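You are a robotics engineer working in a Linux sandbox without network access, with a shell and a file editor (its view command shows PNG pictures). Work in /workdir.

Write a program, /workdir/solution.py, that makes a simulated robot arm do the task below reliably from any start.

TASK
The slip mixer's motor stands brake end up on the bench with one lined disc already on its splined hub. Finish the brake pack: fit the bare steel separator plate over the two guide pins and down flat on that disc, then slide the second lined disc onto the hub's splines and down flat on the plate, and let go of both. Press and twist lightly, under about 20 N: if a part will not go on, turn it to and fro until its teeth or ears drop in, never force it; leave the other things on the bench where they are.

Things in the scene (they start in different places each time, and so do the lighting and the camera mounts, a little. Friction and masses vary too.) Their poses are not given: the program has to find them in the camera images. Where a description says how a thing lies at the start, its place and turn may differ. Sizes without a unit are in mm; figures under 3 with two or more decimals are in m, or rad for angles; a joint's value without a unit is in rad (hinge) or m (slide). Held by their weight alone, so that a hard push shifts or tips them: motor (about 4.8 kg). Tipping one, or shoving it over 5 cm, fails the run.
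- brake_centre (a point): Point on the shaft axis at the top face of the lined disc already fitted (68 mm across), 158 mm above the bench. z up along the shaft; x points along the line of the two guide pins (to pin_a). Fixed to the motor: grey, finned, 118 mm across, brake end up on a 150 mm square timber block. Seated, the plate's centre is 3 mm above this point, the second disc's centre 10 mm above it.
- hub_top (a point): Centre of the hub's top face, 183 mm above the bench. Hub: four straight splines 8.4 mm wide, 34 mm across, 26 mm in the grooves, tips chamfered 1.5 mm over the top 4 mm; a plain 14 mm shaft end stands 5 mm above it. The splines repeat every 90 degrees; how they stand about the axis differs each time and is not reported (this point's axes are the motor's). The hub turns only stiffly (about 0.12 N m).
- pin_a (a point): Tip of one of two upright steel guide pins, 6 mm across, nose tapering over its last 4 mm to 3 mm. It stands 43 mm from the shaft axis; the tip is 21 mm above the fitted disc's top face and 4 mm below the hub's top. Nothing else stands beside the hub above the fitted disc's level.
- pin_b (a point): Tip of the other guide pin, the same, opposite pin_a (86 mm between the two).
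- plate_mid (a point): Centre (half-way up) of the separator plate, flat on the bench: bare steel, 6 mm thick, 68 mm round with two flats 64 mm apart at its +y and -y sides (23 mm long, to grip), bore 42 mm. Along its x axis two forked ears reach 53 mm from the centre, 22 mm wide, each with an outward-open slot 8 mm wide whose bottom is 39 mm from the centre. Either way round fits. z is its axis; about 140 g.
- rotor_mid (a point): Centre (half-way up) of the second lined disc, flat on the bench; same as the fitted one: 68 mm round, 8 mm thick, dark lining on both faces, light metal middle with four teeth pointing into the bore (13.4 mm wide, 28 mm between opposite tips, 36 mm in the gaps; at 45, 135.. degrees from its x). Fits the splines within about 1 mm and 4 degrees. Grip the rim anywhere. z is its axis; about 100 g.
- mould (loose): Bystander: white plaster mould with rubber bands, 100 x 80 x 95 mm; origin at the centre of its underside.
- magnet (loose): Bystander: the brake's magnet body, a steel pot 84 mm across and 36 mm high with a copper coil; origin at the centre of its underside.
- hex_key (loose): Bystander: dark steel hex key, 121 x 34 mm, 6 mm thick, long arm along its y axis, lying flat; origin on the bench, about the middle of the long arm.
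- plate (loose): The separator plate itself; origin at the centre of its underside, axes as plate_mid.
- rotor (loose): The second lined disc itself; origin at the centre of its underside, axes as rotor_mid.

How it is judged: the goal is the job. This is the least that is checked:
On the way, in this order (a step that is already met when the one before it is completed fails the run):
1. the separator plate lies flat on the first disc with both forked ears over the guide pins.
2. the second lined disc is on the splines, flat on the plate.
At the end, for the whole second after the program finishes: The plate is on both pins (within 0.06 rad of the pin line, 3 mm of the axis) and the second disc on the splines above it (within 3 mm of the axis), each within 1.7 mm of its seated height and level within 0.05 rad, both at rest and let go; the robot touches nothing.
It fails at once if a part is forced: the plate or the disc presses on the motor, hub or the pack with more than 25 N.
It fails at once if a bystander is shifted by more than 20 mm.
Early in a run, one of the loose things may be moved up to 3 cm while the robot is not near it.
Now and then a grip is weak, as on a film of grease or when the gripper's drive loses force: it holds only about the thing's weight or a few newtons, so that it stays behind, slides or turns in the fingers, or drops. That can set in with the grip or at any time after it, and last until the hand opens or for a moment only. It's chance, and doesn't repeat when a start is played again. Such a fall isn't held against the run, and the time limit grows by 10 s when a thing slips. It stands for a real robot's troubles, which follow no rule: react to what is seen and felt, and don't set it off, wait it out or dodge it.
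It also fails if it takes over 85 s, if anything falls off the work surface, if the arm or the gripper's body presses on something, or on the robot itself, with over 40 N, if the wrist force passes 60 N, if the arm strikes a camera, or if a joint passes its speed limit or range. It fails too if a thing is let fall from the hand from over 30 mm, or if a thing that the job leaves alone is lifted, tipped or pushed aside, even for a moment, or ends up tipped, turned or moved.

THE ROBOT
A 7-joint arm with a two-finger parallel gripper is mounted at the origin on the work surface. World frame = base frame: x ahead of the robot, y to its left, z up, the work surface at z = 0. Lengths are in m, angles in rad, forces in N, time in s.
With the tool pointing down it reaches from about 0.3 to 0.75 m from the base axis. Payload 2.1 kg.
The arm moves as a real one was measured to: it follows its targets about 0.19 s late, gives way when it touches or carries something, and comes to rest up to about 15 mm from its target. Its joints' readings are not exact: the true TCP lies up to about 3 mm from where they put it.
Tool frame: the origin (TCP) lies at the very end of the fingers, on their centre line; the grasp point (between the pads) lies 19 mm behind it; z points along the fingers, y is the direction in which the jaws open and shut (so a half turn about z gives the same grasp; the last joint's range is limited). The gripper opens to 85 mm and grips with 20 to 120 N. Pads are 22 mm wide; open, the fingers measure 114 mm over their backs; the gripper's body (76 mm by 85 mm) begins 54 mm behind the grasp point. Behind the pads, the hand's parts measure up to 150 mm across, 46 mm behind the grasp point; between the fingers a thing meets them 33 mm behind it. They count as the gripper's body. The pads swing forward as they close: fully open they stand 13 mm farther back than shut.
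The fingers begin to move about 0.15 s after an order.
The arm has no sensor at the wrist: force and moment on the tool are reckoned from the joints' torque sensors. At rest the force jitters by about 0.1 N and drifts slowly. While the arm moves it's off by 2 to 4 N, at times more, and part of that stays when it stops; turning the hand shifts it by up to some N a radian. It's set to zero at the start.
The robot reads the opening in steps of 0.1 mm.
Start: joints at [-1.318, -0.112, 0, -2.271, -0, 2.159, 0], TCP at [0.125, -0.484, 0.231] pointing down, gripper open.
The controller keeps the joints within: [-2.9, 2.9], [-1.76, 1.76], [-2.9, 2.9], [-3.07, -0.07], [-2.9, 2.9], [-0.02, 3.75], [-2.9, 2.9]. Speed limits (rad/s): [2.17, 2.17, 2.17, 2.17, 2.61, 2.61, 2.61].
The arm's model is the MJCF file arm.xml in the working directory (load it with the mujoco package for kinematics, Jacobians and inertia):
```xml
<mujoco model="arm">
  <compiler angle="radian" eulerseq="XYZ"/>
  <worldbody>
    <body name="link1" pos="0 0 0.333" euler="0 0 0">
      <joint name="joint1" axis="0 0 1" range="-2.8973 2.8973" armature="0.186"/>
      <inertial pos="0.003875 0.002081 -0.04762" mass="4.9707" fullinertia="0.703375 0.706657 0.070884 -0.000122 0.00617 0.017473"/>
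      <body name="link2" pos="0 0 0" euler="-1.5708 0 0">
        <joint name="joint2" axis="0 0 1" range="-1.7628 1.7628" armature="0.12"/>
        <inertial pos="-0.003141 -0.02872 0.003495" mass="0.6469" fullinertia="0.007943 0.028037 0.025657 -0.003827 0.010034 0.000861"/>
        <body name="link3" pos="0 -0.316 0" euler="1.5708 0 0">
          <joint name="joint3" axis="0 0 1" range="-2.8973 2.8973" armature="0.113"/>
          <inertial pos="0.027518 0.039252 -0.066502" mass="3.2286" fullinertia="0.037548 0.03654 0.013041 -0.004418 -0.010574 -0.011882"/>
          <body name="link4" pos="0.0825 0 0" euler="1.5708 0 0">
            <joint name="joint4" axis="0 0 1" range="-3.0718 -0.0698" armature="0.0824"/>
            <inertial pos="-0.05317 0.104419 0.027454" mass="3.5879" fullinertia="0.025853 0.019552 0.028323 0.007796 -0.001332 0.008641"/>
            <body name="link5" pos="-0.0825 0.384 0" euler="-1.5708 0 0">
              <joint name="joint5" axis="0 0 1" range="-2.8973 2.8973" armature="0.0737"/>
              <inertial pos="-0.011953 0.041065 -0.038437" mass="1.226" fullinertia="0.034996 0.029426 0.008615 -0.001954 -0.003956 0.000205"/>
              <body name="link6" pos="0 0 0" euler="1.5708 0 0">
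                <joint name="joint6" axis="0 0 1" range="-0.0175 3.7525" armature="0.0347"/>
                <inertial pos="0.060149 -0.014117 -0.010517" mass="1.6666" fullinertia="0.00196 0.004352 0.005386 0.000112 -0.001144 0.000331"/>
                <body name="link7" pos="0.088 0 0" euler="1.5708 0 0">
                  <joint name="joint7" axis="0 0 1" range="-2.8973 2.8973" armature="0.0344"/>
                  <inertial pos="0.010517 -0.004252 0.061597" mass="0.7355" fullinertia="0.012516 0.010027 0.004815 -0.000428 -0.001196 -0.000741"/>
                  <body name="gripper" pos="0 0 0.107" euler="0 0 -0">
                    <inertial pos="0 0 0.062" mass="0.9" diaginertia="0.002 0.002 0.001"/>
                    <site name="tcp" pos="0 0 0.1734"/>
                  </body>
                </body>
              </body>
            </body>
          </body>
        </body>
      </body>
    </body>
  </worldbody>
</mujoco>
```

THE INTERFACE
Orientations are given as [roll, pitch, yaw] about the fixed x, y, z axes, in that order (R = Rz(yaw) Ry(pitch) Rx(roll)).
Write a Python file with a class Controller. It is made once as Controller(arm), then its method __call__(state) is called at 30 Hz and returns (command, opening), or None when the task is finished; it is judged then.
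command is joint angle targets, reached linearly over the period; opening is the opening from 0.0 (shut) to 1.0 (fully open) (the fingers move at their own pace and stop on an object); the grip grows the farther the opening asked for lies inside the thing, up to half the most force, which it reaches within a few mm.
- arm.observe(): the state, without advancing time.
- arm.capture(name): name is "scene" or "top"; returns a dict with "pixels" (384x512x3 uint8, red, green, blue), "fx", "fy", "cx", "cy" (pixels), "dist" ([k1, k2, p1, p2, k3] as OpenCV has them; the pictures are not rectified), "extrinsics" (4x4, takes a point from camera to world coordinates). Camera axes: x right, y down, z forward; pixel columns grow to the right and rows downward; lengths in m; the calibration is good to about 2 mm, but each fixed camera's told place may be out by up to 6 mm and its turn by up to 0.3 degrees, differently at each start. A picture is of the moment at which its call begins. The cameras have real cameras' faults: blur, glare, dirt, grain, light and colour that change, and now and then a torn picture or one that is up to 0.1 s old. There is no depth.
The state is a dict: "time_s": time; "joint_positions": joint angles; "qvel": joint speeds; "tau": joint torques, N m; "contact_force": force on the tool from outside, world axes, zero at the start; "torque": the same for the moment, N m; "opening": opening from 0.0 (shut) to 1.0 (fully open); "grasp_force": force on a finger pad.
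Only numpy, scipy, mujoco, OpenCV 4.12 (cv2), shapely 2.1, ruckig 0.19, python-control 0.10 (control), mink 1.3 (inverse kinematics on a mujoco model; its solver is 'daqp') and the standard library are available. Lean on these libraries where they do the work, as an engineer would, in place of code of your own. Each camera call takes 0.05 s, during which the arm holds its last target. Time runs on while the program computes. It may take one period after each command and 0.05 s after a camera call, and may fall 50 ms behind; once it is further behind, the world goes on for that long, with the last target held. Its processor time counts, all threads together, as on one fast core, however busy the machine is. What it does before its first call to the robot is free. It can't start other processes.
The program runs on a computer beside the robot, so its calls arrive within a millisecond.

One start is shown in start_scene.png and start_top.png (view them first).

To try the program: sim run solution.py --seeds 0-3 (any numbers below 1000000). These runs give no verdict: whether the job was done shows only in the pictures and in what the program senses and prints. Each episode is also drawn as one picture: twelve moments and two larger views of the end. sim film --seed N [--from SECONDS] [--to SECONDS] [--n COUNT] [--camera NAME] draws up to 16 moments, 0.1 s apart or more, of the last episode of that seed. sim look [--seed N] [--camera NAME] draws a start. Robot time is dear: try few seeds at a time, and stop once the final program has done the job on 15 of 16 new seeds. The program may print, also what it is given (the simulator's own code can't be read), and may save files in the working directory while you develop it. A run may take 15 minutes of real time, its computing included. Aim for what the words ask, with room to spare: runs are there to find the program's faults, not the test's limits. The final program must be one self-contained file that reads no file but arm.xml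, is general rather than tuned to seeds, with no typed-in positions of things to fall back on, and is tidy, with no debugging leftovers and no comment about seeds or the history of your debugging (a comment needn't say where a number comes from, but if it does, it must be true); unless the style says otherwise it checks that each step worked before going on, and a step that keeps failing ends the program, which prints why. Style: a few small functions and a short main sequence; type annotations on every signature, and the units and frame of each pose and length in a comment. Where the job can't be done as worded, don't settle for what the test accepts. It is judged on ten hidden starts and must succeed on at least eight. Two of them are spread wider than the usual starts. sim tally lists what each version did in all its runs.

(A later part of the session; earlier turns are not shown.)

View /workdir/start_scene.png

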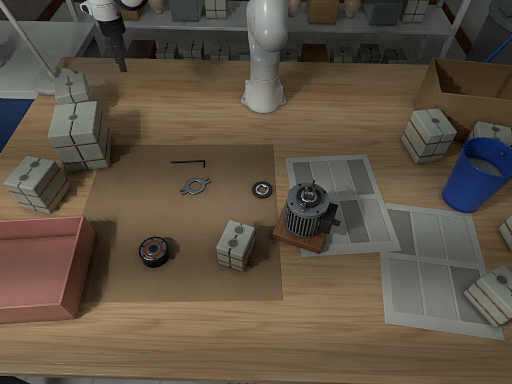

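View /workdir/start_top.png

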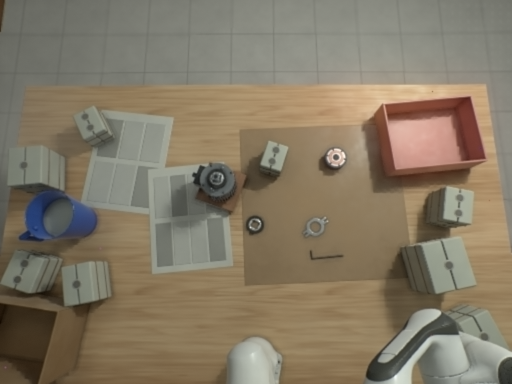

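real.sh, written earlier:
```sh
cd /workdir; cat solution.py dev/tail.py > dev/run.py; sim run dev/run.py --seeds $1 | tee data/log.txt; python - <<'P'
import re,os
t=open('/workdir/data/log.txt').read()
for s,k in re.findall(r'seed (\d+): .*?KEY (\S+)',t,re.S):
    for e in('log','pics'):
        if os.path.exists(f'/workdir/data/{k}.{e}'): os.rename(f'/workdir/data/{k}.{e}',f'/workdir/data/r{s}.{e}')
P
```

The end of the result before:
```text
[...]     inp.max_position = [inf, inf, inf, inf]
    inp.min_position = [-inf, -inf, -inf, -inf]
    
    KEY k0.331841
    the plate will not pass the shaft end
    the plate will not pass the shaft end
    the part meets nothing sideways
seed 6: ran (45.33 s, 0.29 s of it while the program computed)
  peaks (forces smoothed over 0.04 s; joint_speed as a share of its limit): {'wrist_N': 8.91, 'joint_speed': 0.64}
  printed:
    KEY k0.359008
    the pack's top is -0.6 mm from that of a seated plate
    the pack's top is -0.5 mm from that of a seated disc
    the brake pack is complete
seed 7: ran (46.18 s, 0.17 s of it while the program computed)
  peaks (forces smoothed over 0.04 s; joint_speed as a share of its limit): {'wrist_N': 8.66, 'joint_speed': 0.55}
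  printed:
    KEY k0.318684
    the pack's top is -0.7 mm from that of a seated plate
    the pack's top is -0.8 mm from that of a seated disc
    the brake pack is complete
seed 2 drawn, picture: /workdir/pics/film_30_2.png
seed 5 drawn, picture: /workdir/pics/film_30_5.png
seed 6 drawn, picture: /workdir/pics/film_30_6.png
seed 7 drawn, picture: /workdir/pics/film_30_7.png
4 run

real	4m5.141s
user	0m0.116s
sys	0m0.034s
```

```bash
cd /workdir; python dev/an.py 2 5 6 7; python - <<'E'
import pickle,numpy as np
np.set_printoptions(precision=2,suppress=True,linewidth=170)
L=pickle.load(open(f'data/r2.log','rb'))
for l in L:
    t=l['time_s']
    if l['tag']=='fetch/grip' and l['opening']<.85 and t<50: print(round(t,2),round(l['level']*1e3,2),l['pose'][:2]*1e3,np.degrees(l['pose'][3]).round(1),l['contact_force'],round(l['opening'],3),round(l['grasp_force']))
E
python dev/pl.py data/r5.log 4 40
```

View /workdir/data/a.png

View /workdir/pics/film_30_5.png

```text
== 2
6.9 fetch/lower/touch [558.48 -42.44] yaw 50.3 lvl -0.6 datum 0.0 op 1.000
7.9 fetch/grip [559.93 -42.52] yaw 50.3 lvl 0.8 datum 0.0 op 0.742
12.7 fetch/lower/touch [559.77 -43.13] yaw 50.2 lvl -0.5 datum 0.0 op 1.000
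13.7 fetch/grip [561.52 -43.27] yaw 50.2 lvl 0.4 datum 0.4 op 0.716
17.4 fit/land/set_down/lower/touch [603.31 160.75] yaw -28.5 lvl 188.0 datum 0.4 op 0.716
20.2 fit/land/slide [606.59 168.93] yaw -28.6 lvl 185.8 datum 0.4 op 0.716
20.6 fit/land/set_down/lower/touch [606.94 169.6 ] yaw -28.5 lvl 182.9 datum 0.4 op 0.716
      hit [617.62 166.67] lvl 184.6
      hit [599.34 179.91] lvl 186.0
      hit [619.42 194.54] lvl 184.5
      hit [606.24 169.2 ] lvl 184.9
28.2 centred [613.09 181.74] yaw -28.6 ahead 0.00 lvl 184.7
30.1 fit/set_down/lower/touch [613.36 181.82] yaw -28.6 lvl 158.1 datum 0.4 op 0.716
30.6 fit/set_down/sink [613.37 181.83] yaw -28.6 lvl 157.8 datum 0.4 op 0.716
34.1 take_stock/feel_pack/lower/touch [613.3  181.81] yaw -28.6 lvl 163.4 datum 0.4 op 0.560
40.9 fetch/lower/touch [ 509.29 -300.45] yaw 20.0 lvl -0.9 datum 0.4 op 1.000
41.9 fetch/grip [ 511.54 -302.65] yaw 19.9 lvl -0.9 datum 0.4 op 0.558
47.1 fetch/lower/touch [ 504.48 -300.09] yaw 10.0 lvl -0.9 datum 0.4 op 1.000
48.1 fetch/grip [ 506.6  -304.01] yaw 9.9 lvl -1.0 datum 0.4 op 0.550
53.1 fetch/lower/touch [ 490.19 -295.29] yaw 10.0 lvl -0.9 datum 0.4 op 1.000
54.1 fetch/grip [ 492.24 -297.58] yaw 9.9 lvl -0.7 datum 0.4 op 0.589
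59.1 fetch/lower/touch [ 486.47 -289.34] yaw 9.9 lvl -0.9 datum 0.4 op 1.000
60.1 fetch/grip [ 488.44 -291.78] yaw 9.9 lvl -0.7 datum 0.4 op 0.590
== 5
5.5 fetch/lower/touch [ 408.83 -311.48] yaw -40.2 lvl -0.6 datum 0.0 op 1.000
6.5 fetch/grip [ 410.28 -312.56] yaw -40.2 lvl 0.7 datum 0.7 op 0.717
10.2 fit/land/set_down/lower/touch [510.61 143.4 ] yaw -14.7 lvl 188.0 datum 0.7 op 0.717
17.9 fit/land/slide [519.44 141.19] yaw -14.6 lvl 187.7 datum 0.7 op 0.717
24.5 take_stock/put_back/lower/touch [ 410.75 -312.71] yaw -40.1 lvl 0.0 datum 0.7 op 0.717
29.2 fetch/lower/touch [ 408.88 -314.18] yaw -39.8 lvl -1.3 datum 0.7 op 1.000
30.2 fetch/grip [ 410.44 -315.34] yaw -39.9 lvl -0.0 datum 0.6 op 0.717
33.9 fit/land/set_down/lower/touch [510.51 143.55] yaw -14.7 lvl 188.0 datum 0.6 op 0.717
41.6 fit/land/slide [519.51 141.21] yaw -14.6 lvl 187.8 datum 0.6 op 0.717
48.2 take_stock/put_back/lower/touch [ 410.91 -315.51] yaw -39.9 lvl 0.1 datum 0.6 op 0.717
53.1 fetch/lower/touch [ 409.44 -317.04] yaw -39.8 lvl -1.2 datum 0.6 op 1.000
54.1 fetch/grip [ 410.88 -318.12] yaw -39.8 lvl 0.0 datum 0.7 op 0.717
57.8 fit/land/set_down/lower/touch [510.63 143.32] yaw -14.7 lvl 188.0 datum 0.7 op 0.717
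59.0 fit/land/slide [518.37 141.02] yaw -14.6 lvl 186.0 datum 0.7 op 0.716
59.3 fit/land/set_down/lower/touch [520.01 141.12] yaw -14.7 lvl 186.0 datum 0.7 op 0.716
      hit [545.26 133.45] lvl 187.0
70.7 take_stock/put_back/lower/touch [ 411.35 -318.29] yaw -39.8 lvl 3.2 datum 0.7 op 0.716
75.5 fetch/lower/touch [ 409.71 -319.66] yaw -39.3 lvl -1.3 datum 0.7 op 1.000
76.5 fetch/grip [ 411.21 -320.77] yaw -39.3 lvl -0.0 datum 0.6 op 0.717
80.3 fit/land/set_down/lower/touch [510.63 143.49] yaw -14.7 lvl 188.0 datum 0.6 op 0.717
== 6
6.9 fetch/lower/touch [ 462.8  -121.35] yaw 51.9 lvl -0.7 datum 0.0 op 1.000
7.9 fetch/grip [ 464.48 -121.77] yaw 51.9 lvl 0.5 datum 0.5 op 0.719
12.8 fit/land/set_down/lower/touch [522.92 186.09] yaw -8.1 lvl 158.3 datum 0.5 op 0.719
13.3 fit/land/set_down/sink [523.13 186.17] yaw -8.1 lvl 158.0 datum 0.5 op 0.719
      hit [522.55 187.52] lvl 159.5
      hit [523.51 185.39] lvl 159.8
14.8 centred [523.15 186.34] yaw -8.2 ahead 0.00 lvl 160.0
15.5 fit/sink [522.42 187.03] yaw -8.2 lvl 158.0 datum 0.5 op 0.719
19.0 take_stock/feel_pack/lower/touch [523.32 186.67] yaw -8.2 lvl 163.4 datum 0.5 op 0.560
25.5 fetch/lower/touch [ 418.06 -253.22] yaw 0.0 lvl -1.1 datum 0.5 op 1.000
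26.5 fetch/grip [ 419.74 -254.24] yaw 0.0 lvl -0.0 datum 0.4 op 0.760
30.4 fit/land/set_down/lower/touch [524.08 185.86] yaw -8.1 lvl 183.1 datum 0.4 op 0.760
      hit [534.36 187.52] lvl 184.6
      hit [520.19 184.55] lvl 185.1
      hit [524.87 195.4 ] lvl 184.9
      hit [528.17 181.08] lvl 184.9
36.6 centred [526.77 188.28] yaw 40.0 ahead -3.27 lvl 184.8
      hit [525.47 188.45] lvl 184.8
37.3 fit/set_down/lower/touch [527.11 188.63] yaw 39.9 lvl 183.0 datum 0.4 op 0.760
38.3 fit/slide [527.04 187.58] yaw 20.3 lvl 181.5 datum 0.4 op 0.760
39.7 fit/sink [526.98 187.37] yaw 19.1 lvl 164.0 datum 0.4 op 0.760
42.8 take_stock/feel_pack/lower/touch [524.37 186.56] yaw 19.1 lvl 171.5 datum 0.4 op 0.560
== 7
6.2 fetch/lower/touch [ 458.56 -256.9 ] yaw 12.9 lvl -0.6 datum 0.0 op 1.000
7.2 fetch/grip [ 460.17 -257.74] yaw 12.9 lvl 0.5 datum 0.5 op 0.719
11.4 fit/land/set_down/lower/touch [584.11 167.73] yaw -19.2 lvl 175.9 datum 0.5 op 0.709
13.1 fit/land/set_down/sink [585.03 165.64] yaw -19.2 lvl 160.4 datum 0.5 op 0.708
      hit [585.89 167.71] lvl 163.2
      hit [585.73 164.99] lvl 163.0
14.7 centred [585.35 166.56] yaw -19.2 ahead 0.00 lvl 163.0
15.6 fit/sink [585.51 167.57] yaw -19.1 lvl 160.4 datum 0.5 op 0.708
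19.1 take_stock/feel_pack/lower/touch [585.36 166.89] yaw -19.1 lvl 163.3 datum 0.5 op 0.560
25.7 fetch/lower/touch [ 597.22 -290.6 ] yaw 30.0 lvl -0.9 datum 0.5 op 1.000
26.7 fetch/grip [ 598.65 -291.25] yaw 30.0 lvl 0.1 datum 0.6 op 0.759
30.6 fit/land/set_down/lower/touch [585.62 166.1 ] yaw -19.1 lvl 182.6 datum 0.6 op 0.759
      hit [588.01 173.06] lvl 184.5
      hit [582.09 159.75] lvl 184.6
      hit [581.38 169.  ] lvl 184.2
      hit [594.18 162.1 ] lvl 184.3
36.4 centred [587.59 165.15] yaw 28.9 ahead 0.80 lvl 184.7
37.0 fit/set_down/lower/touch [587.4  165.11] yaw 28.9 lvl 182.9 datum 0.6 op 0.759
39.1 fit/slide [586.96 165.7 ] yaw -19.9 lvl 181.2 datum 0.6 op 0.759
40.5 fit/sink [587.16 165.78] yaw -21.3 lvl 163.8 datum 0.6 op 0.759
43.6 take_stock/feel_pack/lower/touch [588.43 165.7 ] yaw -21.2 lvl 171.3 datum 0.6 op 0.560
7.39 0.31 [560.13 -42.54] 50.3 [-1.59  1.29 -1.07] 0.835 0
7.42 0.27 [560.16 -42.54] 50.3 [-1.52  1.21 -1.1 ] 0.816 0
7.46 0.24 [560.1  -42.54] 50.3 [-1.62  1.41 -1.06] 0.798 0
7.49 0.18 [559.93 -42.52] 50.3 [-2.    1.59 -1.29] 0.777 0
7.53 0.19 [559.84 -42.51] 50.3 [-1.98  1.24 -1.3 ] 0.759 0
7.56 0.12 [559.89 -42.52] 50.3 [-3.56  0.7   5.52] 0.74 15
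7.59 0.29 [560.16 -42.54] 50.3 [-3.69  1.1   4.08] 0.726 44
7.62 0.46 [560.39 -42.56] 50.3 [-1.86  1.11 -2.2 ] 0.716 65
7.66 0.5 [560.41 -42.56] 50.3 [-1.09  0.93 -2.16] 0.716 65
7.69 0.4 [560.24 -42.55] 50.3 [-1.55  0.88 -0.34] 0.716 65
7.72 0.38 [560.18 -42.54] 50.3 [-1.21  0.89  0.25] 0.716 65
7.76 0.39 [560.18 -42.54] 50.3 [-1.25  0.73  0.21] 0.716 65
7.79 0.39 [560.19 -42.54] 50.3 [-1.21  0.95  0.2 ] 0.716 65
7.83 0.39 [560.18 -42.54] 50.3 [-1.22  0.99  0.  ] 0.716 65
7.86 0.68 [560.18 -42.54] 50.3 [-1.76  0.86 -2.14] 0.73 37
7.89 0.79 [559.93 -42.52] 50.3 [-1.46  0.7  -2.37] 0.742 14
13.2 0.27 [561.38 -43.26] 50.2 [-1.02 -0.16 -1.24] 0.835 0
13.23 0.24 [561.42 -43.26] 50.2 [-1.14 -0.15 -1.19] 0.816 0
13.27 0.22 [561.39 -43.26] 50.2 [-1.04 -0.12 -1.15] 0.798 0
13.3 0.19 [561.3  -43.26] 50.2 [-1.21 -0.11 -1.1 ] 0.777 0
13.33 0.2 [561.23 -43.25] 50.2 [-1.61  0.24 -1.07] 0.759 0
13.37 0.14 [561.25 -43.25] 50.2 [-2.48 -0.29  5.52] 0.74 15
13.4 0.3 [561.52 -43.27] 50.2 [-2.87 -0.63  4.18] 0.726 43
13.43 0.46 [561.74 -43.29] 50.2 [-1.5  -0.62 -1.78] 0.716 65
13.47 0.5 [561.74 -43.29] 50.2 [-0.96 -0.46 -0.83] 0.716 65
13.5 0.42 [561.61 -43.28] 50.2 [-0.87 -0.53 -0.06] 0.716 65
13.53 0.39 [561.51 -43.27] 50.2 [-0.85 -0.42  0.85] 0.716 65
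13.57 0.41 [561.52 -43.27] 50.2 [-0.78 -0.38  0.68] 0.716 65
13.6 0.43 [561.53 -43.27] 50.2 [-1.16 -0.56  0.63] 0.716 65
13.63 0.42 [561.53 -43.27] 50.2 [-0.85 -0.53  0.47] 0.716 65
13.67 0.42 [561.52 -43.27] 50.2 [-0.96 -0.49  0.36] 0.716 65
13.7 0.42 [561.52 -43.27] 50.2 [-1.04 -0.53  0.24] 0.716 65
41.43 -0.37 [ 510.64 -301.24] 20.0 [-0.78  0.86 -1.91] 0.844 0
41.47 -0.36 [ 510.63 -301.23] 20.0 [-1.03  0.9  -2.23] 0.828 0
41.5 -0.37 [ 510.57 -301.2 ] 20.0 [-0.8   0.79 -2.34] 0.811 0
41.53 -0.38 [ 510.52 -301.17] 20.0 [-0.51  0.53 -2.11] 0.796 0
41.57 -0.55 [ 510.53 -301.18] 20.0 [-1.16 -1.18  0.38] 0.779 2
41.6 -0.55 [ 510.65 -301.47] 20.0 [ 0.18 -1.27 -0.06] 0.764 1
41.63 -0.49 [ 510.74 -301.69] 20.0 [-1.11  0.47 -2.12] 0.747 0
41.67 -0.6 [ 510.8  -301.73] 20.0 [-0.85 -1.52  0.78] 0.731 2
41.7 -0.81 [ 510.96 -301.88] 20.0 [-2.68 -5.51  5.69] 0.709 5
41.73 -0.82 [ 511.63 -303.12] 19.9 [-3.45  1.93  7.73] 0.658 13
41.77 -0.81 [ 511.84 -303.37] 19.9 [-0.99  0.62  1.25] 0.604 7
41.8 -0.74 [ 511.86 -303.12] 19.9 [-0.32 -0.01 -0.84] 0.563 25
41.83 -0.77 [ 511.52 -302.53] 19.9 [-2.08 -0.69  1.57] 0.558 30
41.87 -0.86 [ 511.49 -302.52] 19.9 [-1.58 -0.91  2.26] 0.558 30
41.9 -0.86 [ 511.54 -302.65] 19.9 [-2.65  1.14  4.54] 0.558 31
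47.67 -0.19 [ 505.84 -301.07] 10.0 [ 0.01 -0.45 -1.21] 0.844 0
47.7 -0.14 [ 505.88 -301.1 ] 10.0 [-0.01 -0.39 -1.23] 0.828 0
47.73 -0.11 [ 505.85 -301.08] 10.0 [ 0.15 -0.31 -1.42] 0.811 0
47.77 -0.11 [ 505.78 -301.04] 10.0 [-0.12 -0.17 -0.94] 0.796 0
47.8 -0.29 [ 505.75 -301.03] 10.0 [ 0.04 -0.4  -0.88] 0.779 0
47.83 -0.56 [ 505.75 -301.07] 10.0 [-0.96 -4.32  4.03] 0.764 3
47.87 -0.46 [ 505.79 -301.62] 9.9 [-0.55 -0.33 -0.59] 0.748 1
47.9 -0.56 [ 505.81 -301.82] 9.9 [-0.5  -1.46  1.55] 0.731 2
47.93 -0.72 [ 505.86 -302.02] 9.9 [-1.49 -4.59  5.69] 0.709 4
47.97 -0.76 [ 506.26 -303.22] 9.9 [ 0.15 -1.5   2.59] 0.658 10
48.0 -0.72 [ 506.6 -304.1] 9.8 [2.33 0.7  1.03] 0.607 41
48.03 -0.98 [ 506.75 -304.25] 9.8 [0.07 0.54 6.01] 0.56 4
48.07 -0.96 [ 506.58 -304.  ] 9.8 [ 1.08 -1.82  4.46] 0.552 3
48.1 -0.98 [ 506.61 -303.99] 9.8 [ 0.54 -1.68  4.24] 0.55 3
48.13 -0.97 [ 506.6  -304.01] 9.9 [ 0.67 -1.05  3.61] 0.55 3
```

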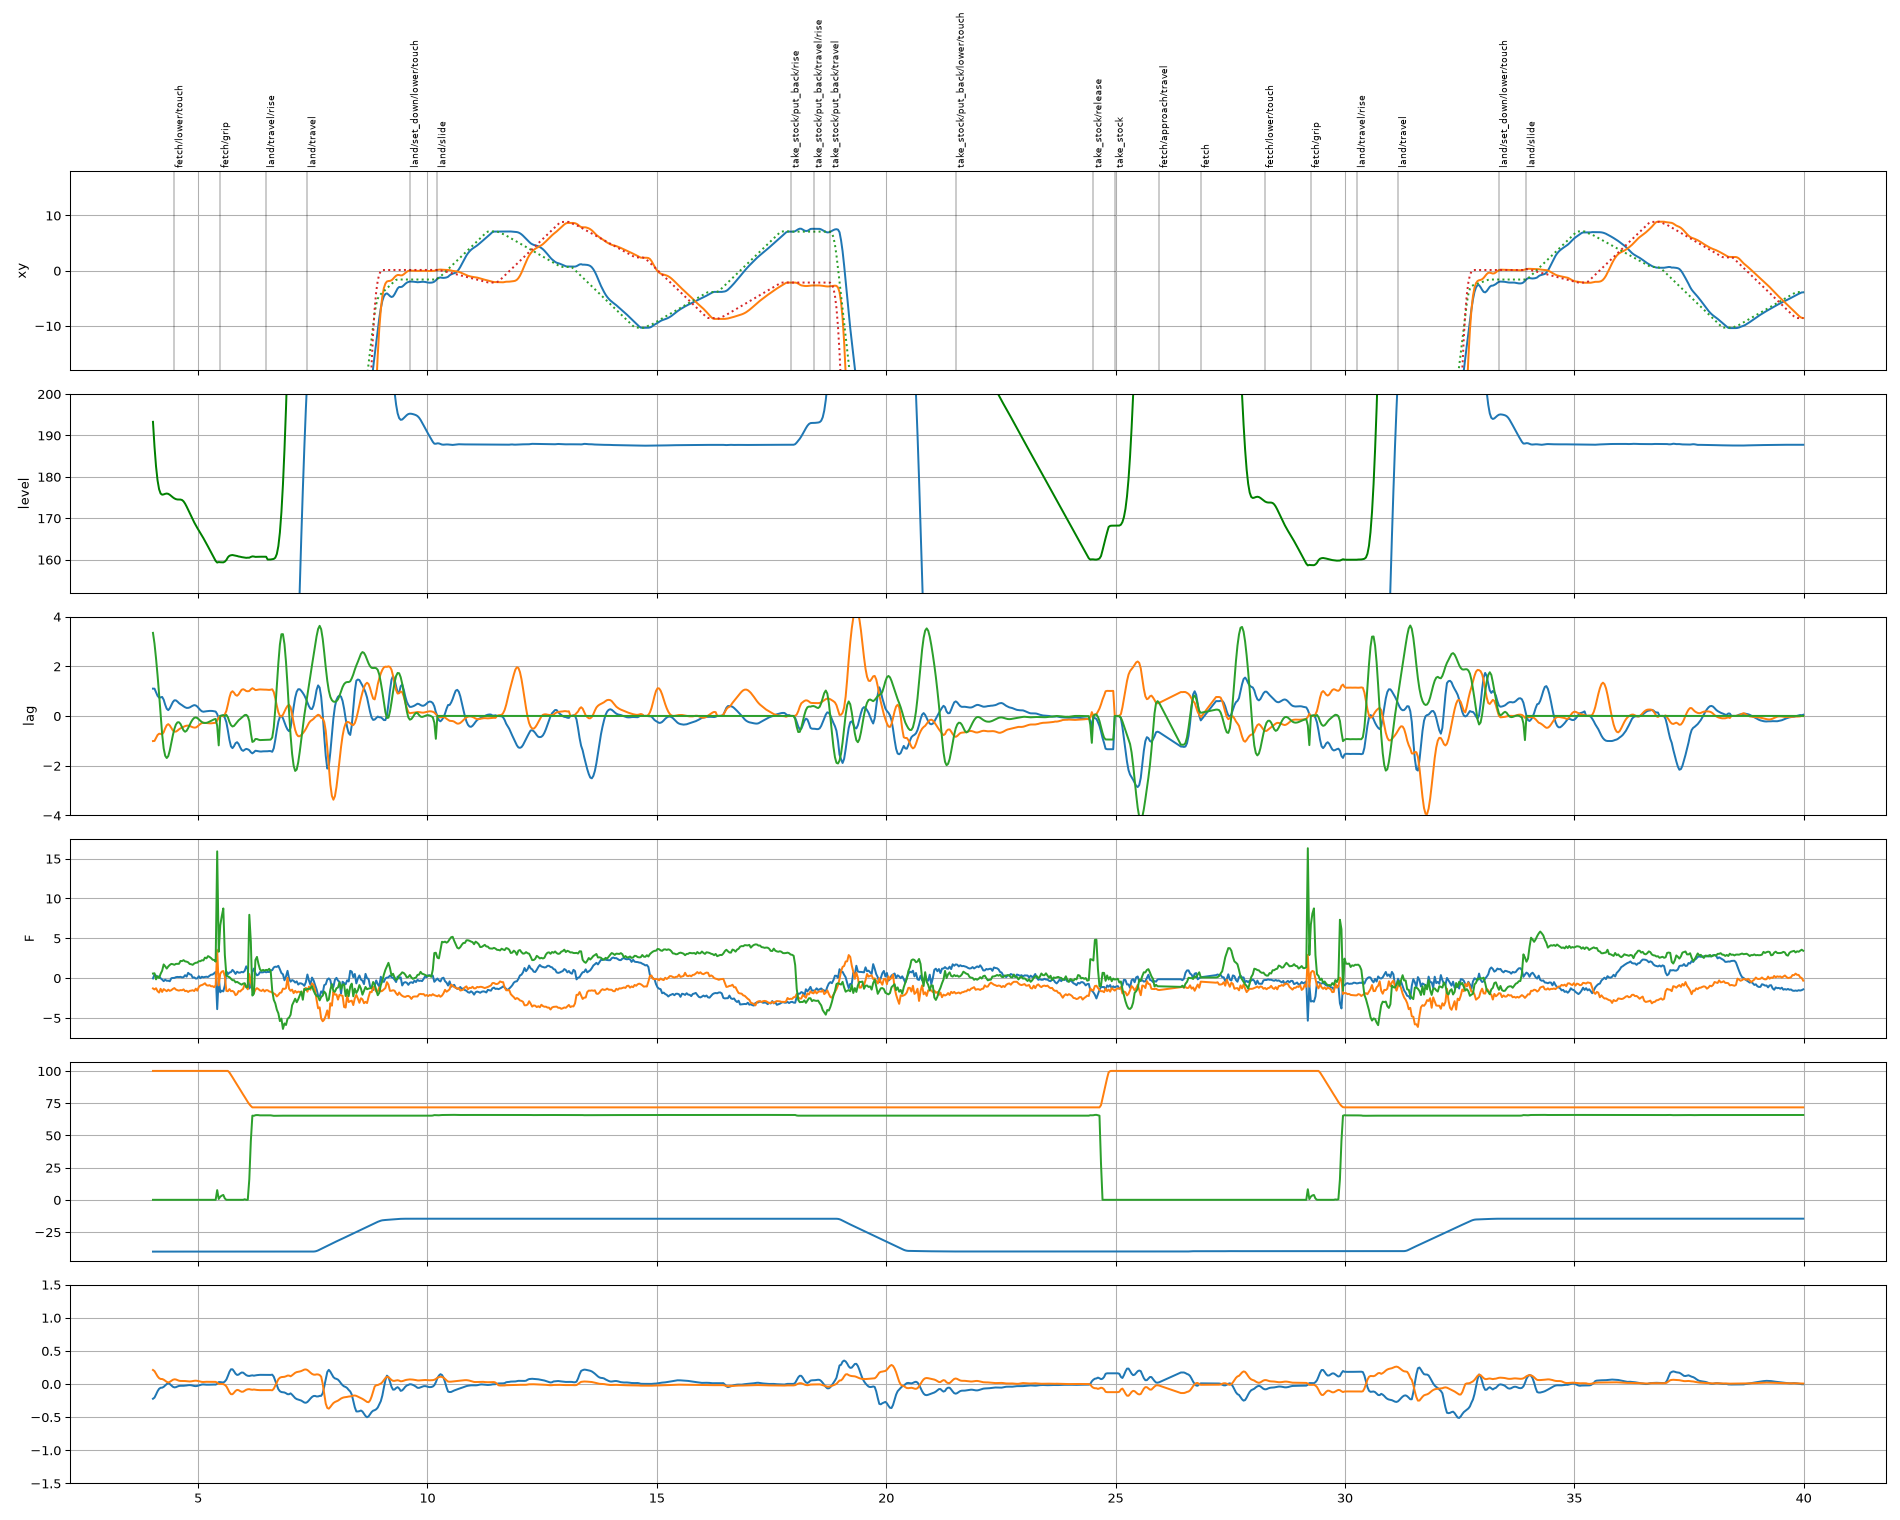

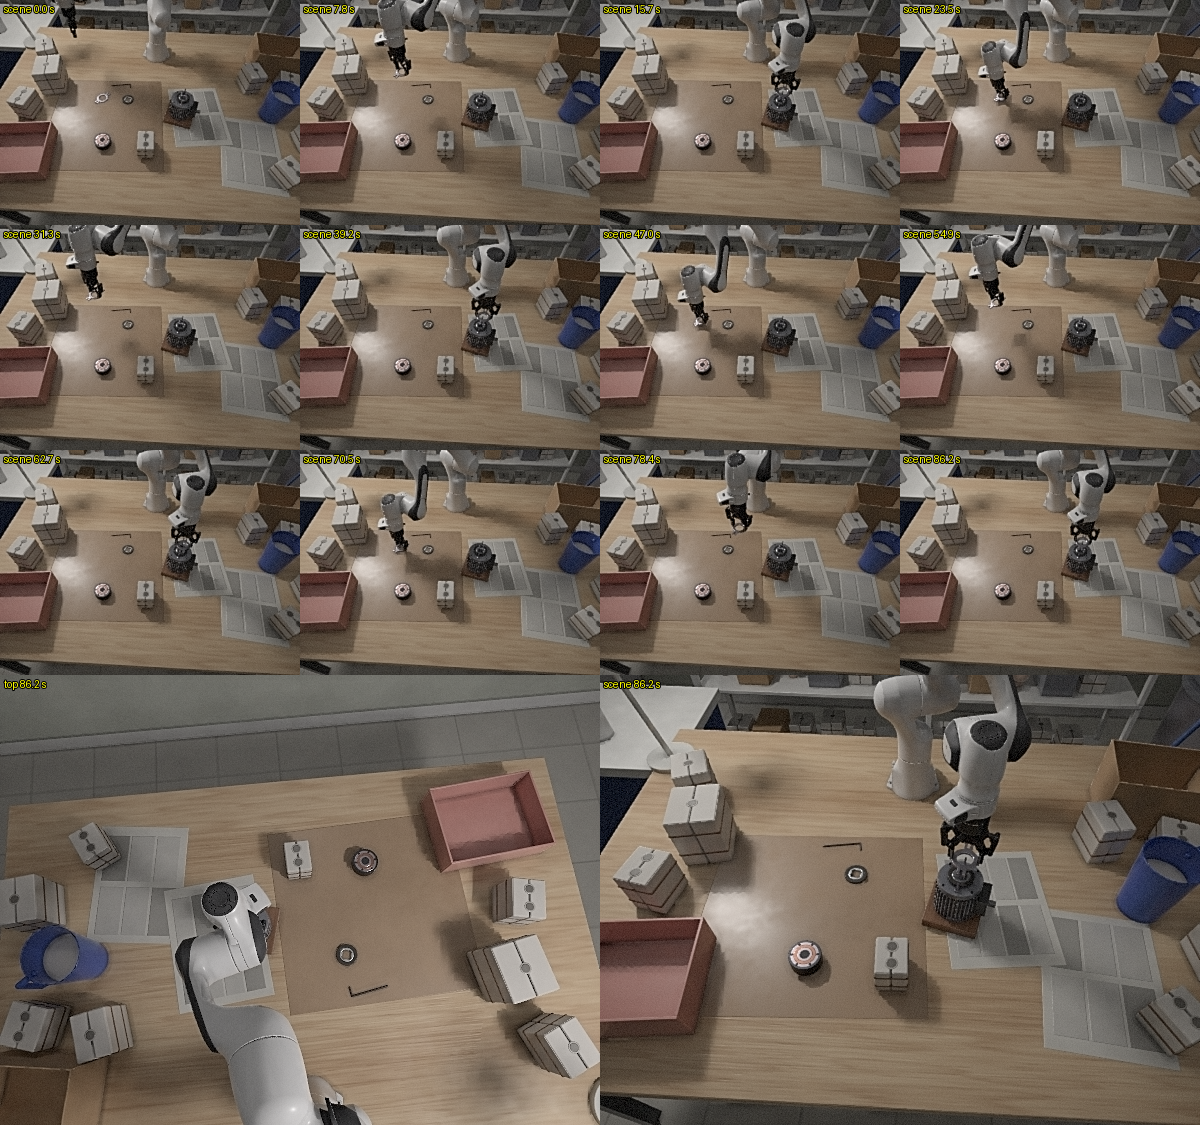

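```bash
cd /workdir; cat > dev/v7.py <<'E'
import sys; sys.path.insert(0,'/workdir')
from solution import *
import pickle
np.set_printoptions(precision=1,suppress=True,linewidth=170)
for s in sys.argv[1:]:
    P=pickle.load(open(f'data/r{s}.pics','rb')); G=[]
    for n,c in P:
        if G and G[-1][0]==n: G[-1][1].append(c)
        else: G.append((n,[c]))
    L=pickle.load(open(f'data/r{s}.log','rb')); T=[round(b['time_s'],1) for a,b in zip(L,L[1:]) if b['time_s']-a['time_s']>.2]; print('==',s,T)
    for a,b in list(zip(G[::2],G[1::2]))[:6]:
        V=[View(a[1]),View(b[1])]
        try: print((find_motor(V)*[1e3,1e3,57.3]).ravel())
        except Failed as e: print(e)
E
python dev/v7.py 2 0 1 3 4 6 7; sim film --seed 5 --from 0 --to 7.5 --n 16 --camera top
```

```text
== 2 [1.0, 4.9, 10.0, 10.6, 35.8, 38.8, 44.0, 45.0, 50.2, 51.0, 56.2, 57.0]
[605.4 159.8 -28.6 600.3 162.5 -28.6]
[605.5 159.7 -28.6 600.4 162.5 -28.6]
[614.2 187.  -28.4 609.5 189.6 -28.4]
[614.2 187.  -28.4 609.5 189.6 -28.4]
[614.3 187.  -28.4 609.5 189.5 -28.4]
the cameras disagree about the motor
== 0 [1.0, 3.8, 17.2, 19.4, 36.9, 38.2]
[512.2 188.4 -33.1 499.6 188.9 -33.1]
[512.2 188.4 -33.1 499.7 188.8 -33.1]
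[512.1 188.5 -33.1 499.5 188.9 -33.1]
[645.   15.1  15.1 624.7  -1.5  15.1]
the cameras disagree about the motor
the cameras disagree about the motor
== 1 [1.0, 4.1, 23.2, 26.6]
[560.7 337.5  30.9 571.2 327.4  30.9]
[560.7 337.4  30.8 571.3 327.3  30.8]
[560.9 337.5  30.8 571.3 327.5  30.8]
the cameras disagree about the motor
the cameras disagree about the motor
== 3 [1.0, 4.5, 21.1, 23.3]
[449.6 221.4   5.4 453.5 222.9   5.4]
[449.7 221.4   5.4 453.5 222.9   5.4]
[449.4 221.5   5.5 453.7 222.8   5.5]
the cameras disagree about the motor
the cameras disagree about the motor
== 4 [1.1, 3.9, 9.3, 10.2, 15.8, 16.6, 33.1, 35.6]
[494.6 241.2 -28.6 492.  243.4 -28.6]
[494.6 241.2 -28.6 492.  243.4 -28.6]
[494.5 241.1 -28.6 492.  243.3 -28.6]
[494.5 241.1 -28.5 491.9 243.3 -28.5]
[494.5 241.1 -28.6 492.  243.3 -28.6]
[494.5 241.1 -28.5 491.9 243.3 -28.5]
== 6 [1.1, 4.8, 20.7, 23.5]
[519.4 185.8  -8.2 525.5 186.6  -8.2]
[519.5 185.8  -8.2 525.5 186.6  -8.2]
[519.5 185.8  -8.2 525.5 186.6  -8.2]
the cameras disagree about the motor
the cameras disagree about the motor
== 7 [1.0, 4.2, 20.8, 23.7]
[584.2 165.5 -19.2 584.  169.6 -19.2]
[584.2 165.5 -19.2 584.  169.6 -19.2]
[584.2 165.5 -19.2 584.  169.6 -19.2]
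the cameras disagree about the motor
the cameras disagree about the motor
picture: /workdir/pics/part_1_5.png
```

View /workdir/pics/part_1_5.png

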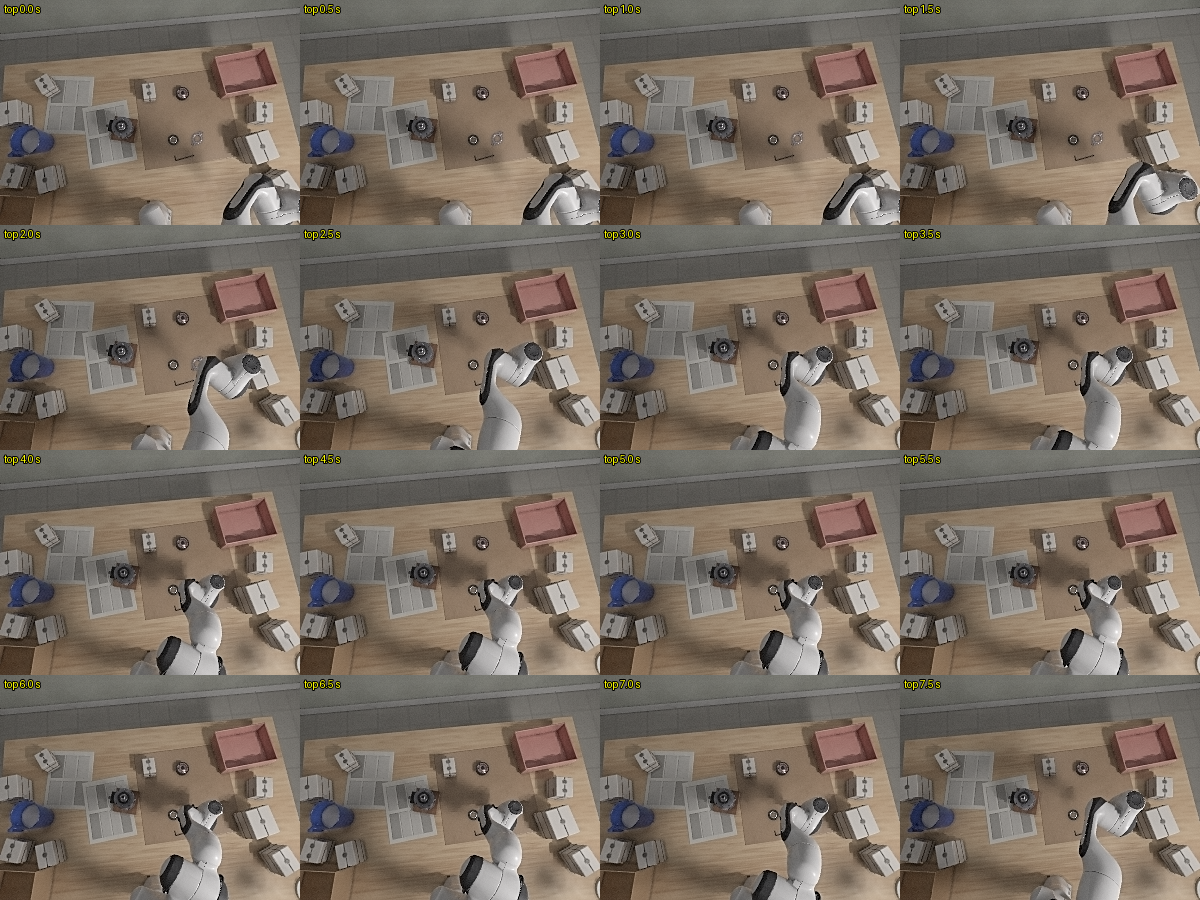

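```bash
cd /workdir; PYTHONPATH=dev python - <<'E'
from ed import Ed
e=Ed(); rep,between=e.rep,e.between
between("def find_motor(","    poses, weights =",'''def match_motor(view: View, area: Array) -> Array:
    """Likeness, over `area`, to the fitted disc's dark ring around the light hub."""
    radius = np.linalg.norm(STAMP, axis=-1)
    pattern = 0.9 * expit((0.022 - radius) / 0.0015) + 0.6 * expit((radius - 0.034) / 0.0015)
    return correlate(view.plan(area, PACK_LEVEL)[..., 0], pattern, radius < 0.056)[..., 0]


def fit_motor(view: View, near: Array, within: float) -> tuple[Array, float]:
    """As `fit_bolts`, for a motor `within` (m) of the point `near` (x, y)."""
    area = near + grid(-0.11, 0.11, -0.11, 0.11, CELL)
    return fit_bolts(view, area[peak(match_motor(view, area) * (np.linalg.norm(area - near, axis=-1) < within))])


def find_motor(views: list[View]) -> Array:
    """Flat pose of the motor as each view has it, with a common yaw along the pin line."""
    rough = WORKSPACE[peak(sum(cv2.dilate(match_motor(v, WORKSPACE), np.ones((7, 7))) for v in views))]
    fits = [fit_motor(view, rough, 0.025) for view in views]
''')
rep('''    def look(self, count: int = 3) -> list[View]:
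        """A fresh view from each camera."""
        return [View([self.arm.capture(name) for _ in range(count)]) for name in ("top", "scene")]
''','''    def view(self, camera: str, count: int) -> View:
        """A fresh view made of `count` pictures."""
        return View([self.arm.capture(camera) for _ in range(count)])

    def look(self, count: int = 3) -> list[View]:
        """A fresh view from each camera."""
        return [self.view("top", count), self.view("scene", count)]
''')
rep('''        self.motor = eyes.merge(find_motor(eyes.look(5)), np.ones(2, bool))  # flat pose, as seen
''','''        views = eyes.look(5)
        poses = find_motor(views)
        self.motor = eyes.merge(poses, np.ones(2, bool))  # flat pose, as seen
        self.bolts = fit_bolts(views[1], poses[1, :2])  # how the scene camera has the motor
        self.depth = heading(np.arctan2(*(self.motor[:2] - views[1].eye[:2])[::-1]))  # away from that camera
''')
rep('''    def land(self''','''    def recheck_motor(self) -> Steps:
        """Stop just behind the motor, clear of the scene camera's view of it, and see if it has moved."""
        yield from self.travel(np.r_[self.motor[:2] + 0.075 * self.depth, CARRY_LEVEL, self.pin_yaw])
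        before, darkness_before = self.bolts
        pose, darkness = fit_motor(self.eyes.view("scene", 5), before[:2], 0.04)
        shift = np.r_[pose[:2] - before[:2], wrap(pose[2] - before[2], np.pi / 2)]
        if darkness > 0.4 * darkness_before and (np.linalg.norm(shift[:2]) > 0.002 or abs(shift[2]) > 0.02):
            print("the motor has moved")
            self.bolts, self.centred = (pose, darkness_before), None
            self.motor, self.axis, self.pin_yaw = self.motor + shift, self.axis + shift[:2], self.pin_yaw + shift[2]

    def land(self''')
rep('''        yield from self.travel(np.r_[self.axis, above, self.pin_yaw])
''','''        if part is PLATE:
            yield from self.recheck_motor()
        yield from self.travel(np.r_[self.axis, above, self.pin_yaw])
        hand.check_firm()
''')
rep('''        if self.state["opening"] < GRIP + 0.04 or self.state["grasp_force"] < 20:
            raise Failed(f"no firm grip on the {part.name}")
        self.held = self.state["opening"]
''','''        self.check_firm()
        self.held = self.state["opening"]
''')
rep('''    def move(self''','''    def check_firm(self) -> None:
        """Fail unless the fingers are squeezing something."""
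        if self.state["opening"] < GRIP + 0.04 or self.state["grasp_force"] < 20:
            raise Failed("the grip is not firm")

    def plan(self, target: Array, speed: tuple[float, float]) -> ruckig.Trajectory:
        """A smooth path on from the present one to a hand pose; straight if it starts at rest."""
        path, trajectory = ruckig.InputParameter(4), ruckig.Trajectory(4)
        path.current_position, path.target_position = self.goal, target
        path.current_velocity, path.current_acceleration = self.rates
        way = abs(target[:3] - self.goal[:3]) + 1e-9
        path.max_velocity = [*(speed[0] * np.maximum(way / np.linalg.norm(way), 0.4)), speed[1]]
        path.max_acceleration = [1.2 if speed is FAST else 0.25] * 3 + [4.0]
        path.max_jerk = [6.0 if speed is FAST else 3.0] * 3 + [30.0]
        for path.synchronization in (ruckig.Synchronization.Phase, ruckig.Synchronization.No):
            with suppress(ruckig.RuckigError):  # tiny moves cannot always be synchronised
                ruckig.Ruckig(4).calculate(path, trajectory)
                return trajectory
        raise Failed("no path was found")

    def move(self''')
between("        path, out, target, fast =","            if not fast:",'''        trajectory, fast = self.plan(np.array(pose, float), speed), speed is FAST
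        limit, time = max(FORCE_LIMIT, self.load + 3), 0.0  # N, s
        while time < trajectory.duration + (0.1 if not fast or self.steady() else 0.5):
            time += DT
            goal, *self.rates = trajectory.at_time(min(time, trajectory.duration))
            self.goal = np.array(goal)
            yield
''')
between("        self.planner, self.path =","        self.opening = 1.0","")
rep("        self.path.current_velocity = self.path.current_acceleration = [0.0] * 4\n","        self.rates = [[0.0] * 4] * 2  # its velocity and acceleration\n")
rep("from dataclasses","from contextlib import suppress\nfrom dataclasses")
rep("hand.move([*xy, 0.0, yaw]","hand.move([*xy, hand.goal[2], yaw]")
rep('''pose[3], part.symmetry)

''','''pose[3], part.symmetry)
        yield from hand.rise(hand.pose[2] + 0.012, NEAR)
        hand.check_firm()

''')
rep('''        yield from self.travel(self.source + [0, 0, 0.055, 0])
''','''        if np.linalg.norm(hand.pose[:3] - self.source[:3]) > 0.02:
            yield from self.travel(self.source + [0, 0, 0.055, 0])
''')
rep('''        self.eyes.correction[:2] = error
        self.axis = self.centred[:2] + carried @ error
''','''        if np.linalg.norm(error) < 0.012:  # m; more than this is not the cameras' doing
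            self.eyes.correction[:2] = error
            self.axis = self.centred[:2] + carried @ error
''')
e.save()
m=Ed('/workdir/dev/m1.py'); m.rep("    Z.Eyes.look=lambda s,n=3:S.advance(.5)\n","""    class V: eye=np.array([1.22,0,1])
    Z.Eyes.view=lambda s,c,n:(S.advance(.05*n),V)[1]
    Z.fit_bolts=Z.fit_motor=lambda *a:(S.motor.copy(),1.)
"""); m.save()
E
export OMP_NUM_THREADS=1 OPENBLAS_NUM_THREADS=1; python dev/v6.py | cut -c1-90 | head -8; time python dev/m1.py 100-107;  bash dev/real.sh 2,5,8,9; python dev/an.py 2 5 8 9
```

```text
100 False t=110.0 peak 12.4 side 8.5 cam [-0. 11.] centres 8 vmax 0.61 -0.4 plate; the disc will not drop in; 
101 True t=51.4 peak 11.1 side 5.7 cam [7. 8.] centres 2 vmax 0.60 -0.1 plate; -0.0 disc; done; 
102 True t=48.6 peak 10.5 side 6.1 cam [-4.  2.] centres 2 vmax 0.50 -0.3 plate; -0.0 disc; done; 
103 True t=53.1 peak 15.3 side 15.0 cam [-6.  0.] centres 2 vmax 0.53 -0.3 plate; -0.3 disc; done; 
104 True t=47.2 peak 11.1 side 6.6 cam [ 2. -1.] centres 1 vmax 0.57 -0.3 plate; -0.4 disc; done; 
105 True t=53.1 peak 10.8 side 9.3 cam [-2. -8.] centres 2 vmax 0.63 -0.2 plate; -0.4 disc; done; 
106 True t=45.7 peak 13.5 side 7.2 cam [-1.  1.] centres 1 vmax 0.56 -0.1 plate; -0.3 disc; done; 
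107 True t=52.1 peak 10.6 side 7.1 cam [ 3. -4.] centres 2 vmax 0.47 -0.2 plate; -0.1 disc; done; 
seed 2: ran (56.38 s, 0.27 s of it while the program computed)
  peaks (forces smoothed over 0.04 s; joint_speed as a share of its limit): {'wrist_N': 7.73, 'joint_speed': 0.49}
  printed:
    KEY k0.333317
    the motor has moved
    the pack's top is -0.6 mm from that of a seated plate
    the pack's top is -0.7 mm from that of a seated disc
    the brake pack is complete
seed 5: ran (46.31 s, 0.46 s of it while the program computed)
  peaks (forces smoothed over 0.04 s; joint_speed as a share of its limit): {'wrist_N': 9.48, 'joint_speed': 0.48}
  printed:
    KEY k0.331841
    the motor has moved
    the pack's top is -0.8 mm from that of a seated plate
    the pack's top is -0.8 mm from that of a seated disc
    the brake pack is complete
seed 8: ran (48.77 s, 0.38 s of it while the program computed)
  peaks (forces smoothed over 0.04 s; joint_speed as a share of its limit): {'wrist_N': 8.64, 'joint_speed': 0.46}
  printed:
    KEY k0.353841
    the plate has moved
    the pack's top is -0.6 mm from that of a seated plate
    the pack's top is -0.6 mm from that of a seated disc
    the brake pack is complete
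seed 9: ran (49.32 s, 0.2 s of it while the program computed)
  peaks (forces smoothed over 0.04 s; joint_speed as a share of its limit): {'wrist_N': 9.93, 'joint_speed': 0.55}
  printed:
    KEY k0.332254
    the plate has moved
    the pack's top is -0.8 mm from that of a seated plate
    the pack's top is -0.4 mm from that of a seated disc
    the brake pack is complete
seed 2 drawn, picture: /workdir/pics/film_34_2.png
seed 5 drawn, picture: /workdir/pics/film_34_5.png
seed 8 drawn, picture: /workdir/pics/film_34_8.png
seed 9 drawn, picture: /workdir/pics/film_34_9.png
4 run
== 2
6.9 fetch/lower/touch [558.5 -42.3] yaw 50.3 lvl -0.6 datum 0.0 op 1.000
7.9 fetch/grip [560.2  -42.34] yaw 50.3 lvl 0.4 datum 0.4 op 0.716
13.9 fit/land/set_down/lower/touch [612.31 188.19] yaw -28.7 lvl 182.8 datum 0.4 op 0.716
      hit [628.11 178.42] lvl 184.2
      hit [603.3  191.52] lvl 184.9
      hit [619.81 194.32] lvl 184.5
      hit [606.52 169.06] lvl 184.9
21.1 centred [613.74 181.38] yaw -28.7 ahead 0.00 lvl 184.6
23.0 fit/set_down/lower/touch [614.04 181.54] yaw -28.8 lvl 158.2 datum 0.4 op 0.716
23.5 fit/set_down/sink [614.07 181.55] yaw -28.8 lvl 157.8 datum 0.4 op 0.716
27.0 take_stock/feel_pack/lower/touch [613.75 181.45] yaw -28.8 lvl 163.4 datum 0.4 op 0.560
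33.7 fetch/lower/touch [ 487.09 -312.  ] yaw -0.0 lvl -0.9 datum 0.4 op 1.000
34.7 fetch/grip [ 488.37 -312.8 ] yaw -0.0 lvl 0.0 datum 0.4 op 0.760
39.4 fit/land/set_down/lower/touch [609.99 183.1 ] yaw -28.7 lvl 183.0 datum 0.4 op 0.760
      hit [620.53 185.7 ] lvl 184.9
      hit [606.59 181.81] lvl 185.1
      hit [610.53 191.99] lvl 184.7
      hit [615.44 178.28] lvl 184.9
45.4 centred [613.18 185.14] yaw 19.3 ahead -4.06 lvl 185.0
      hit [612.95 185.48] lvl 185.0
46.1 fit/set_down/lower/touch [612.45 185.46] yaw 19.3 lvl 182.5 datum 0.4 op 0.760
49.2 fit/slide [610.74 180.23] yaw -56.2 lvl 180.8 datum 0.4 op 0.759
50.6 fit/sink [611.24 180.37] yaw -57.5 lvl 163.9 datum 0.4 op 0.760
53.8 take_stock/feel_pack/lower/touch [609.61 183.72] yaw -57.5 lvl 171.3 datum 0.4 op 0.560
== 5
5.6 fetch/lower/touch [ 408.83 -311.48] yaw -40.2 lvl -0.6 datum 0.0 op 1.000
6.6 fetch/grip [ 410.26 -312.52] yaw -40.1 lvl 0.7 datum 0.7 op 0.717
14.0 fit/land/set_down/lower/touch [530.34 129.73] yaw -15.0 lvl 158.1 datum 0.7 op 0.717
14.5 fit/land/set_down/sink [530.23 129.72] yaw -15.0 lvl 157.9 datum 0.7 op 0.717
      hit [530.64 131.06] lvl 159.6
      hit [530.94 128.35] lvl 160.2
16.1 centred [530.27 129.86] yaw -15.0 ahead 0.00 lvl 160.3
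16.8 fit/sink [530.27 130.09] yaw -15.0 lvl 157.9 datum 0.7 op 0.717
20.3 take_stock/feel_pack/lower/touch [530.39 130.2 ] yaw -15.0 lvl 163.2 datum 0.7 op 0.560
26.3 fetch/lower/touch [ 415.04 -158.11] yaw 0.0 lvl -1.3 datum 0.7 op 1.000
27.3 fetch/grip [ 416.39 -158.63] yaw -0.0 lvl 0.0 datum 0.7 op 0.759
31.5 fit/land/set_down/lower/touch [530.49 129.49] yaw -14.9 lvl 182.9 datum 0.7 op 0.759
      hit [537.95 131.5 ] lvl 184.5
      hit [524.3  126.72] lvl 185.0
      hit [528.9  136.49] lvl 184.7
      hit [533.07 122.41] lvl 184.6
37.4 centred [531.   129.45] yaw 33.2 ahead 0.27 lvl 185.0
38.0 fit/set_down/lower/touch [530.81 129.62] yaw 33.1 lvl 183.0 datum 0.7 op 0.759
39.3 fit/slide [530.09 129.73] yaw 7.5 lvl 180.9 datum 0.7 op 0.759
40.6 fit/sink [530.45 129.77] yaw 6.2 lvl 164.0 datum 0.7 op 0.759
43.7 take_stock/feel_pack/lower/touch [531.4  129.91] yaw 6.2 lvl 171.3 datum 0.7 op 0.560
== 8
6.5 fetch/lower/touch [ 427.12 -374.09] yaw -28.5 lvl -0.5 datum 0.0 op 1.000
7.5 fetch/grip [ 428.29 -375.23] yaw -28.5 lvl 0.5 datum 0.5 op 0.714
14.2 fit/land/set_down/lower/touch [491.24 236.46] yaw 19.7 lvl 178.5 datum 0.5 op 0.714
15.8 fit/land/set_down/sink [490.6 238.8] yaw 19.8 lvl 157.9 datum 0.5 op 0.714
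      hit [489.73 241.2 ] lvl 159.7
      hit [491.39 238.73] lvl 159.9
17.3 centred [490.25 239.75] yaw 19.7 ahead 0.00 lvl 160.2
18.0 fit/sink [490.85 238.88] yaw 19.6 lvl 157.9 datum 0.5 op 0.714
21.5 take_stock/feel_pack/lower/touch [490.63 239.62] yaw 19.6 lvl 163.4 datum 0.5 op 0.560
28.2 fetch/lower/touch [ 577.98 -221.33] yaw 0.0 lvl -0.9 datum 0.5 op 1.000
29.2 fetch/grip [ 579.28 -221.96] yaw 0.0 lvl -0.0 datum 0.5 op 0.760
33.9 fit/land/set_down/lower/touch [488.09 238.38] yaw 19.7 lvl 182.8 datum 0.5 op 0.760
      hit [494.34 243.62] lvl 184.5
      hit [483.53 233.99] lvl 184.9
      hit [482.6  246.57] lvl 184.5
      hit [491.52 235.02] lvl 184.5
39.8 centred [487.17 240.98] yaw 67.8 ahead -2.96 lvl 185.0
40.5 fit/set_down/lower/touch [486.82 241.31] yaw 67.8 lvl 183.0 datum 0.5 op 0.760
41.7 fit/slide [487.58 240.66] yaw 42.2 lvl 181.4 datum 0.5 op 0.760
43.1 fit/sink [488.09 240.09] yaw 40.9 lvl 163.9 datum 0.5 op 0.760
46.2 take_stock/feel_pack/lower/touch [486.23 238.36] yaw 40.9 lvl 171.5 datum 0.5 op 0.560
== 9
7.0 fetch/lower/touch [508.48   4.08] yaw -6.9 lvl -0.7 datum 0.0 op 1.000
8.0 fetch/grip [510.54   4.07] yaw -6.9 lvl 0.7 datum 0.7 op 0.717
13.9 fit/land/set_down/lower/touch [593.14 241.35] yaw 19.3 lvl 171.1 datum 0.7 op 0.714
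15.3 fit/land/set_down/sink [593.72 239.15] yaw 19.1 lvl 159.5 datum 0.7 op 0.714
      hit [593.99 240.03] lvl 162.6
      hit [594.31 238.88] lvl 162.6
16.8 centred [593.68 239.29] yaw 19.1 ahead 0.00 lvl 162.4
18.0 fit/sink [594.22 239.33] yaw 19.1 lvl 159.2 datum 0.7 op 0.714
21.5 take_stock/feel_pack/lower/touch [593.82 239.61] yaw 19.3 lvl 163.3 datum 0.7 op 0.560
28.6 fetch/lower/touch [ 390.42 -408.24] yaw 80.0 lvl -1.4 datum 0.7 op 1.000
29.6 fetch/grip [ 391.53 -409.36] yaw 80.0 lvl -0.3 datum 0.3 op 0.760
34.7 fit/land/set_down/lower/touch [594.86 239.67] yaw 19.4 lvl 183.1 datum 0.3 op 0.760
      hit [591.31 247.84] lvl 184.4
      hit [596.99 234.39] lvl 184.7
      hit [585.61 238.4 ] lvl 185.0
      hit [599.03 243.75] lvl 184.8
40.8 centred [592.55 240.51] yaw 67.5 ahead -2.03 lvl 185.2
41.4 fit/set_down/lower/touch [592.18 240.38] yaw 67.5 lvl 183.0 datum 0.3 op 0.760
42.3 fit/slide [592.43 240.18] yaw 48.7 lvl 181.1 datum 0.3 op 0.760
43.6 fit/sink [593.04 239.95] yaw 47.4 lvl 164.2 datum 0.3 op 0.760
46.8 take_stock/feel_pack/lower/touch [591.89 238.55] yaw 47.4 lvl 171.6 datum 0.3 op 0.560
Traceback (most recent call last):
  File "/workdir/dev/v6.py", line 12, in <module>
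    F=[fit_bolts(v,m[:2]) for v in V]
       ~~~~~~~~~^^^^^^^^^
  File "/workdir/solution.py", line 214, in fit_bolts
    poses = np.stack(np.meshgrid(guess[0] + shifts, guess[1] + shifts, np.arange(-0.8, 0.8, 0.04)), -1)
                                 ~~~~~~~~~^~~~~~~~
ValueError: operands could not be broadcast together with shapes (3,) (11,) 

real	1m9.146s
user	3m40.494s
sys	0m0.736s
```

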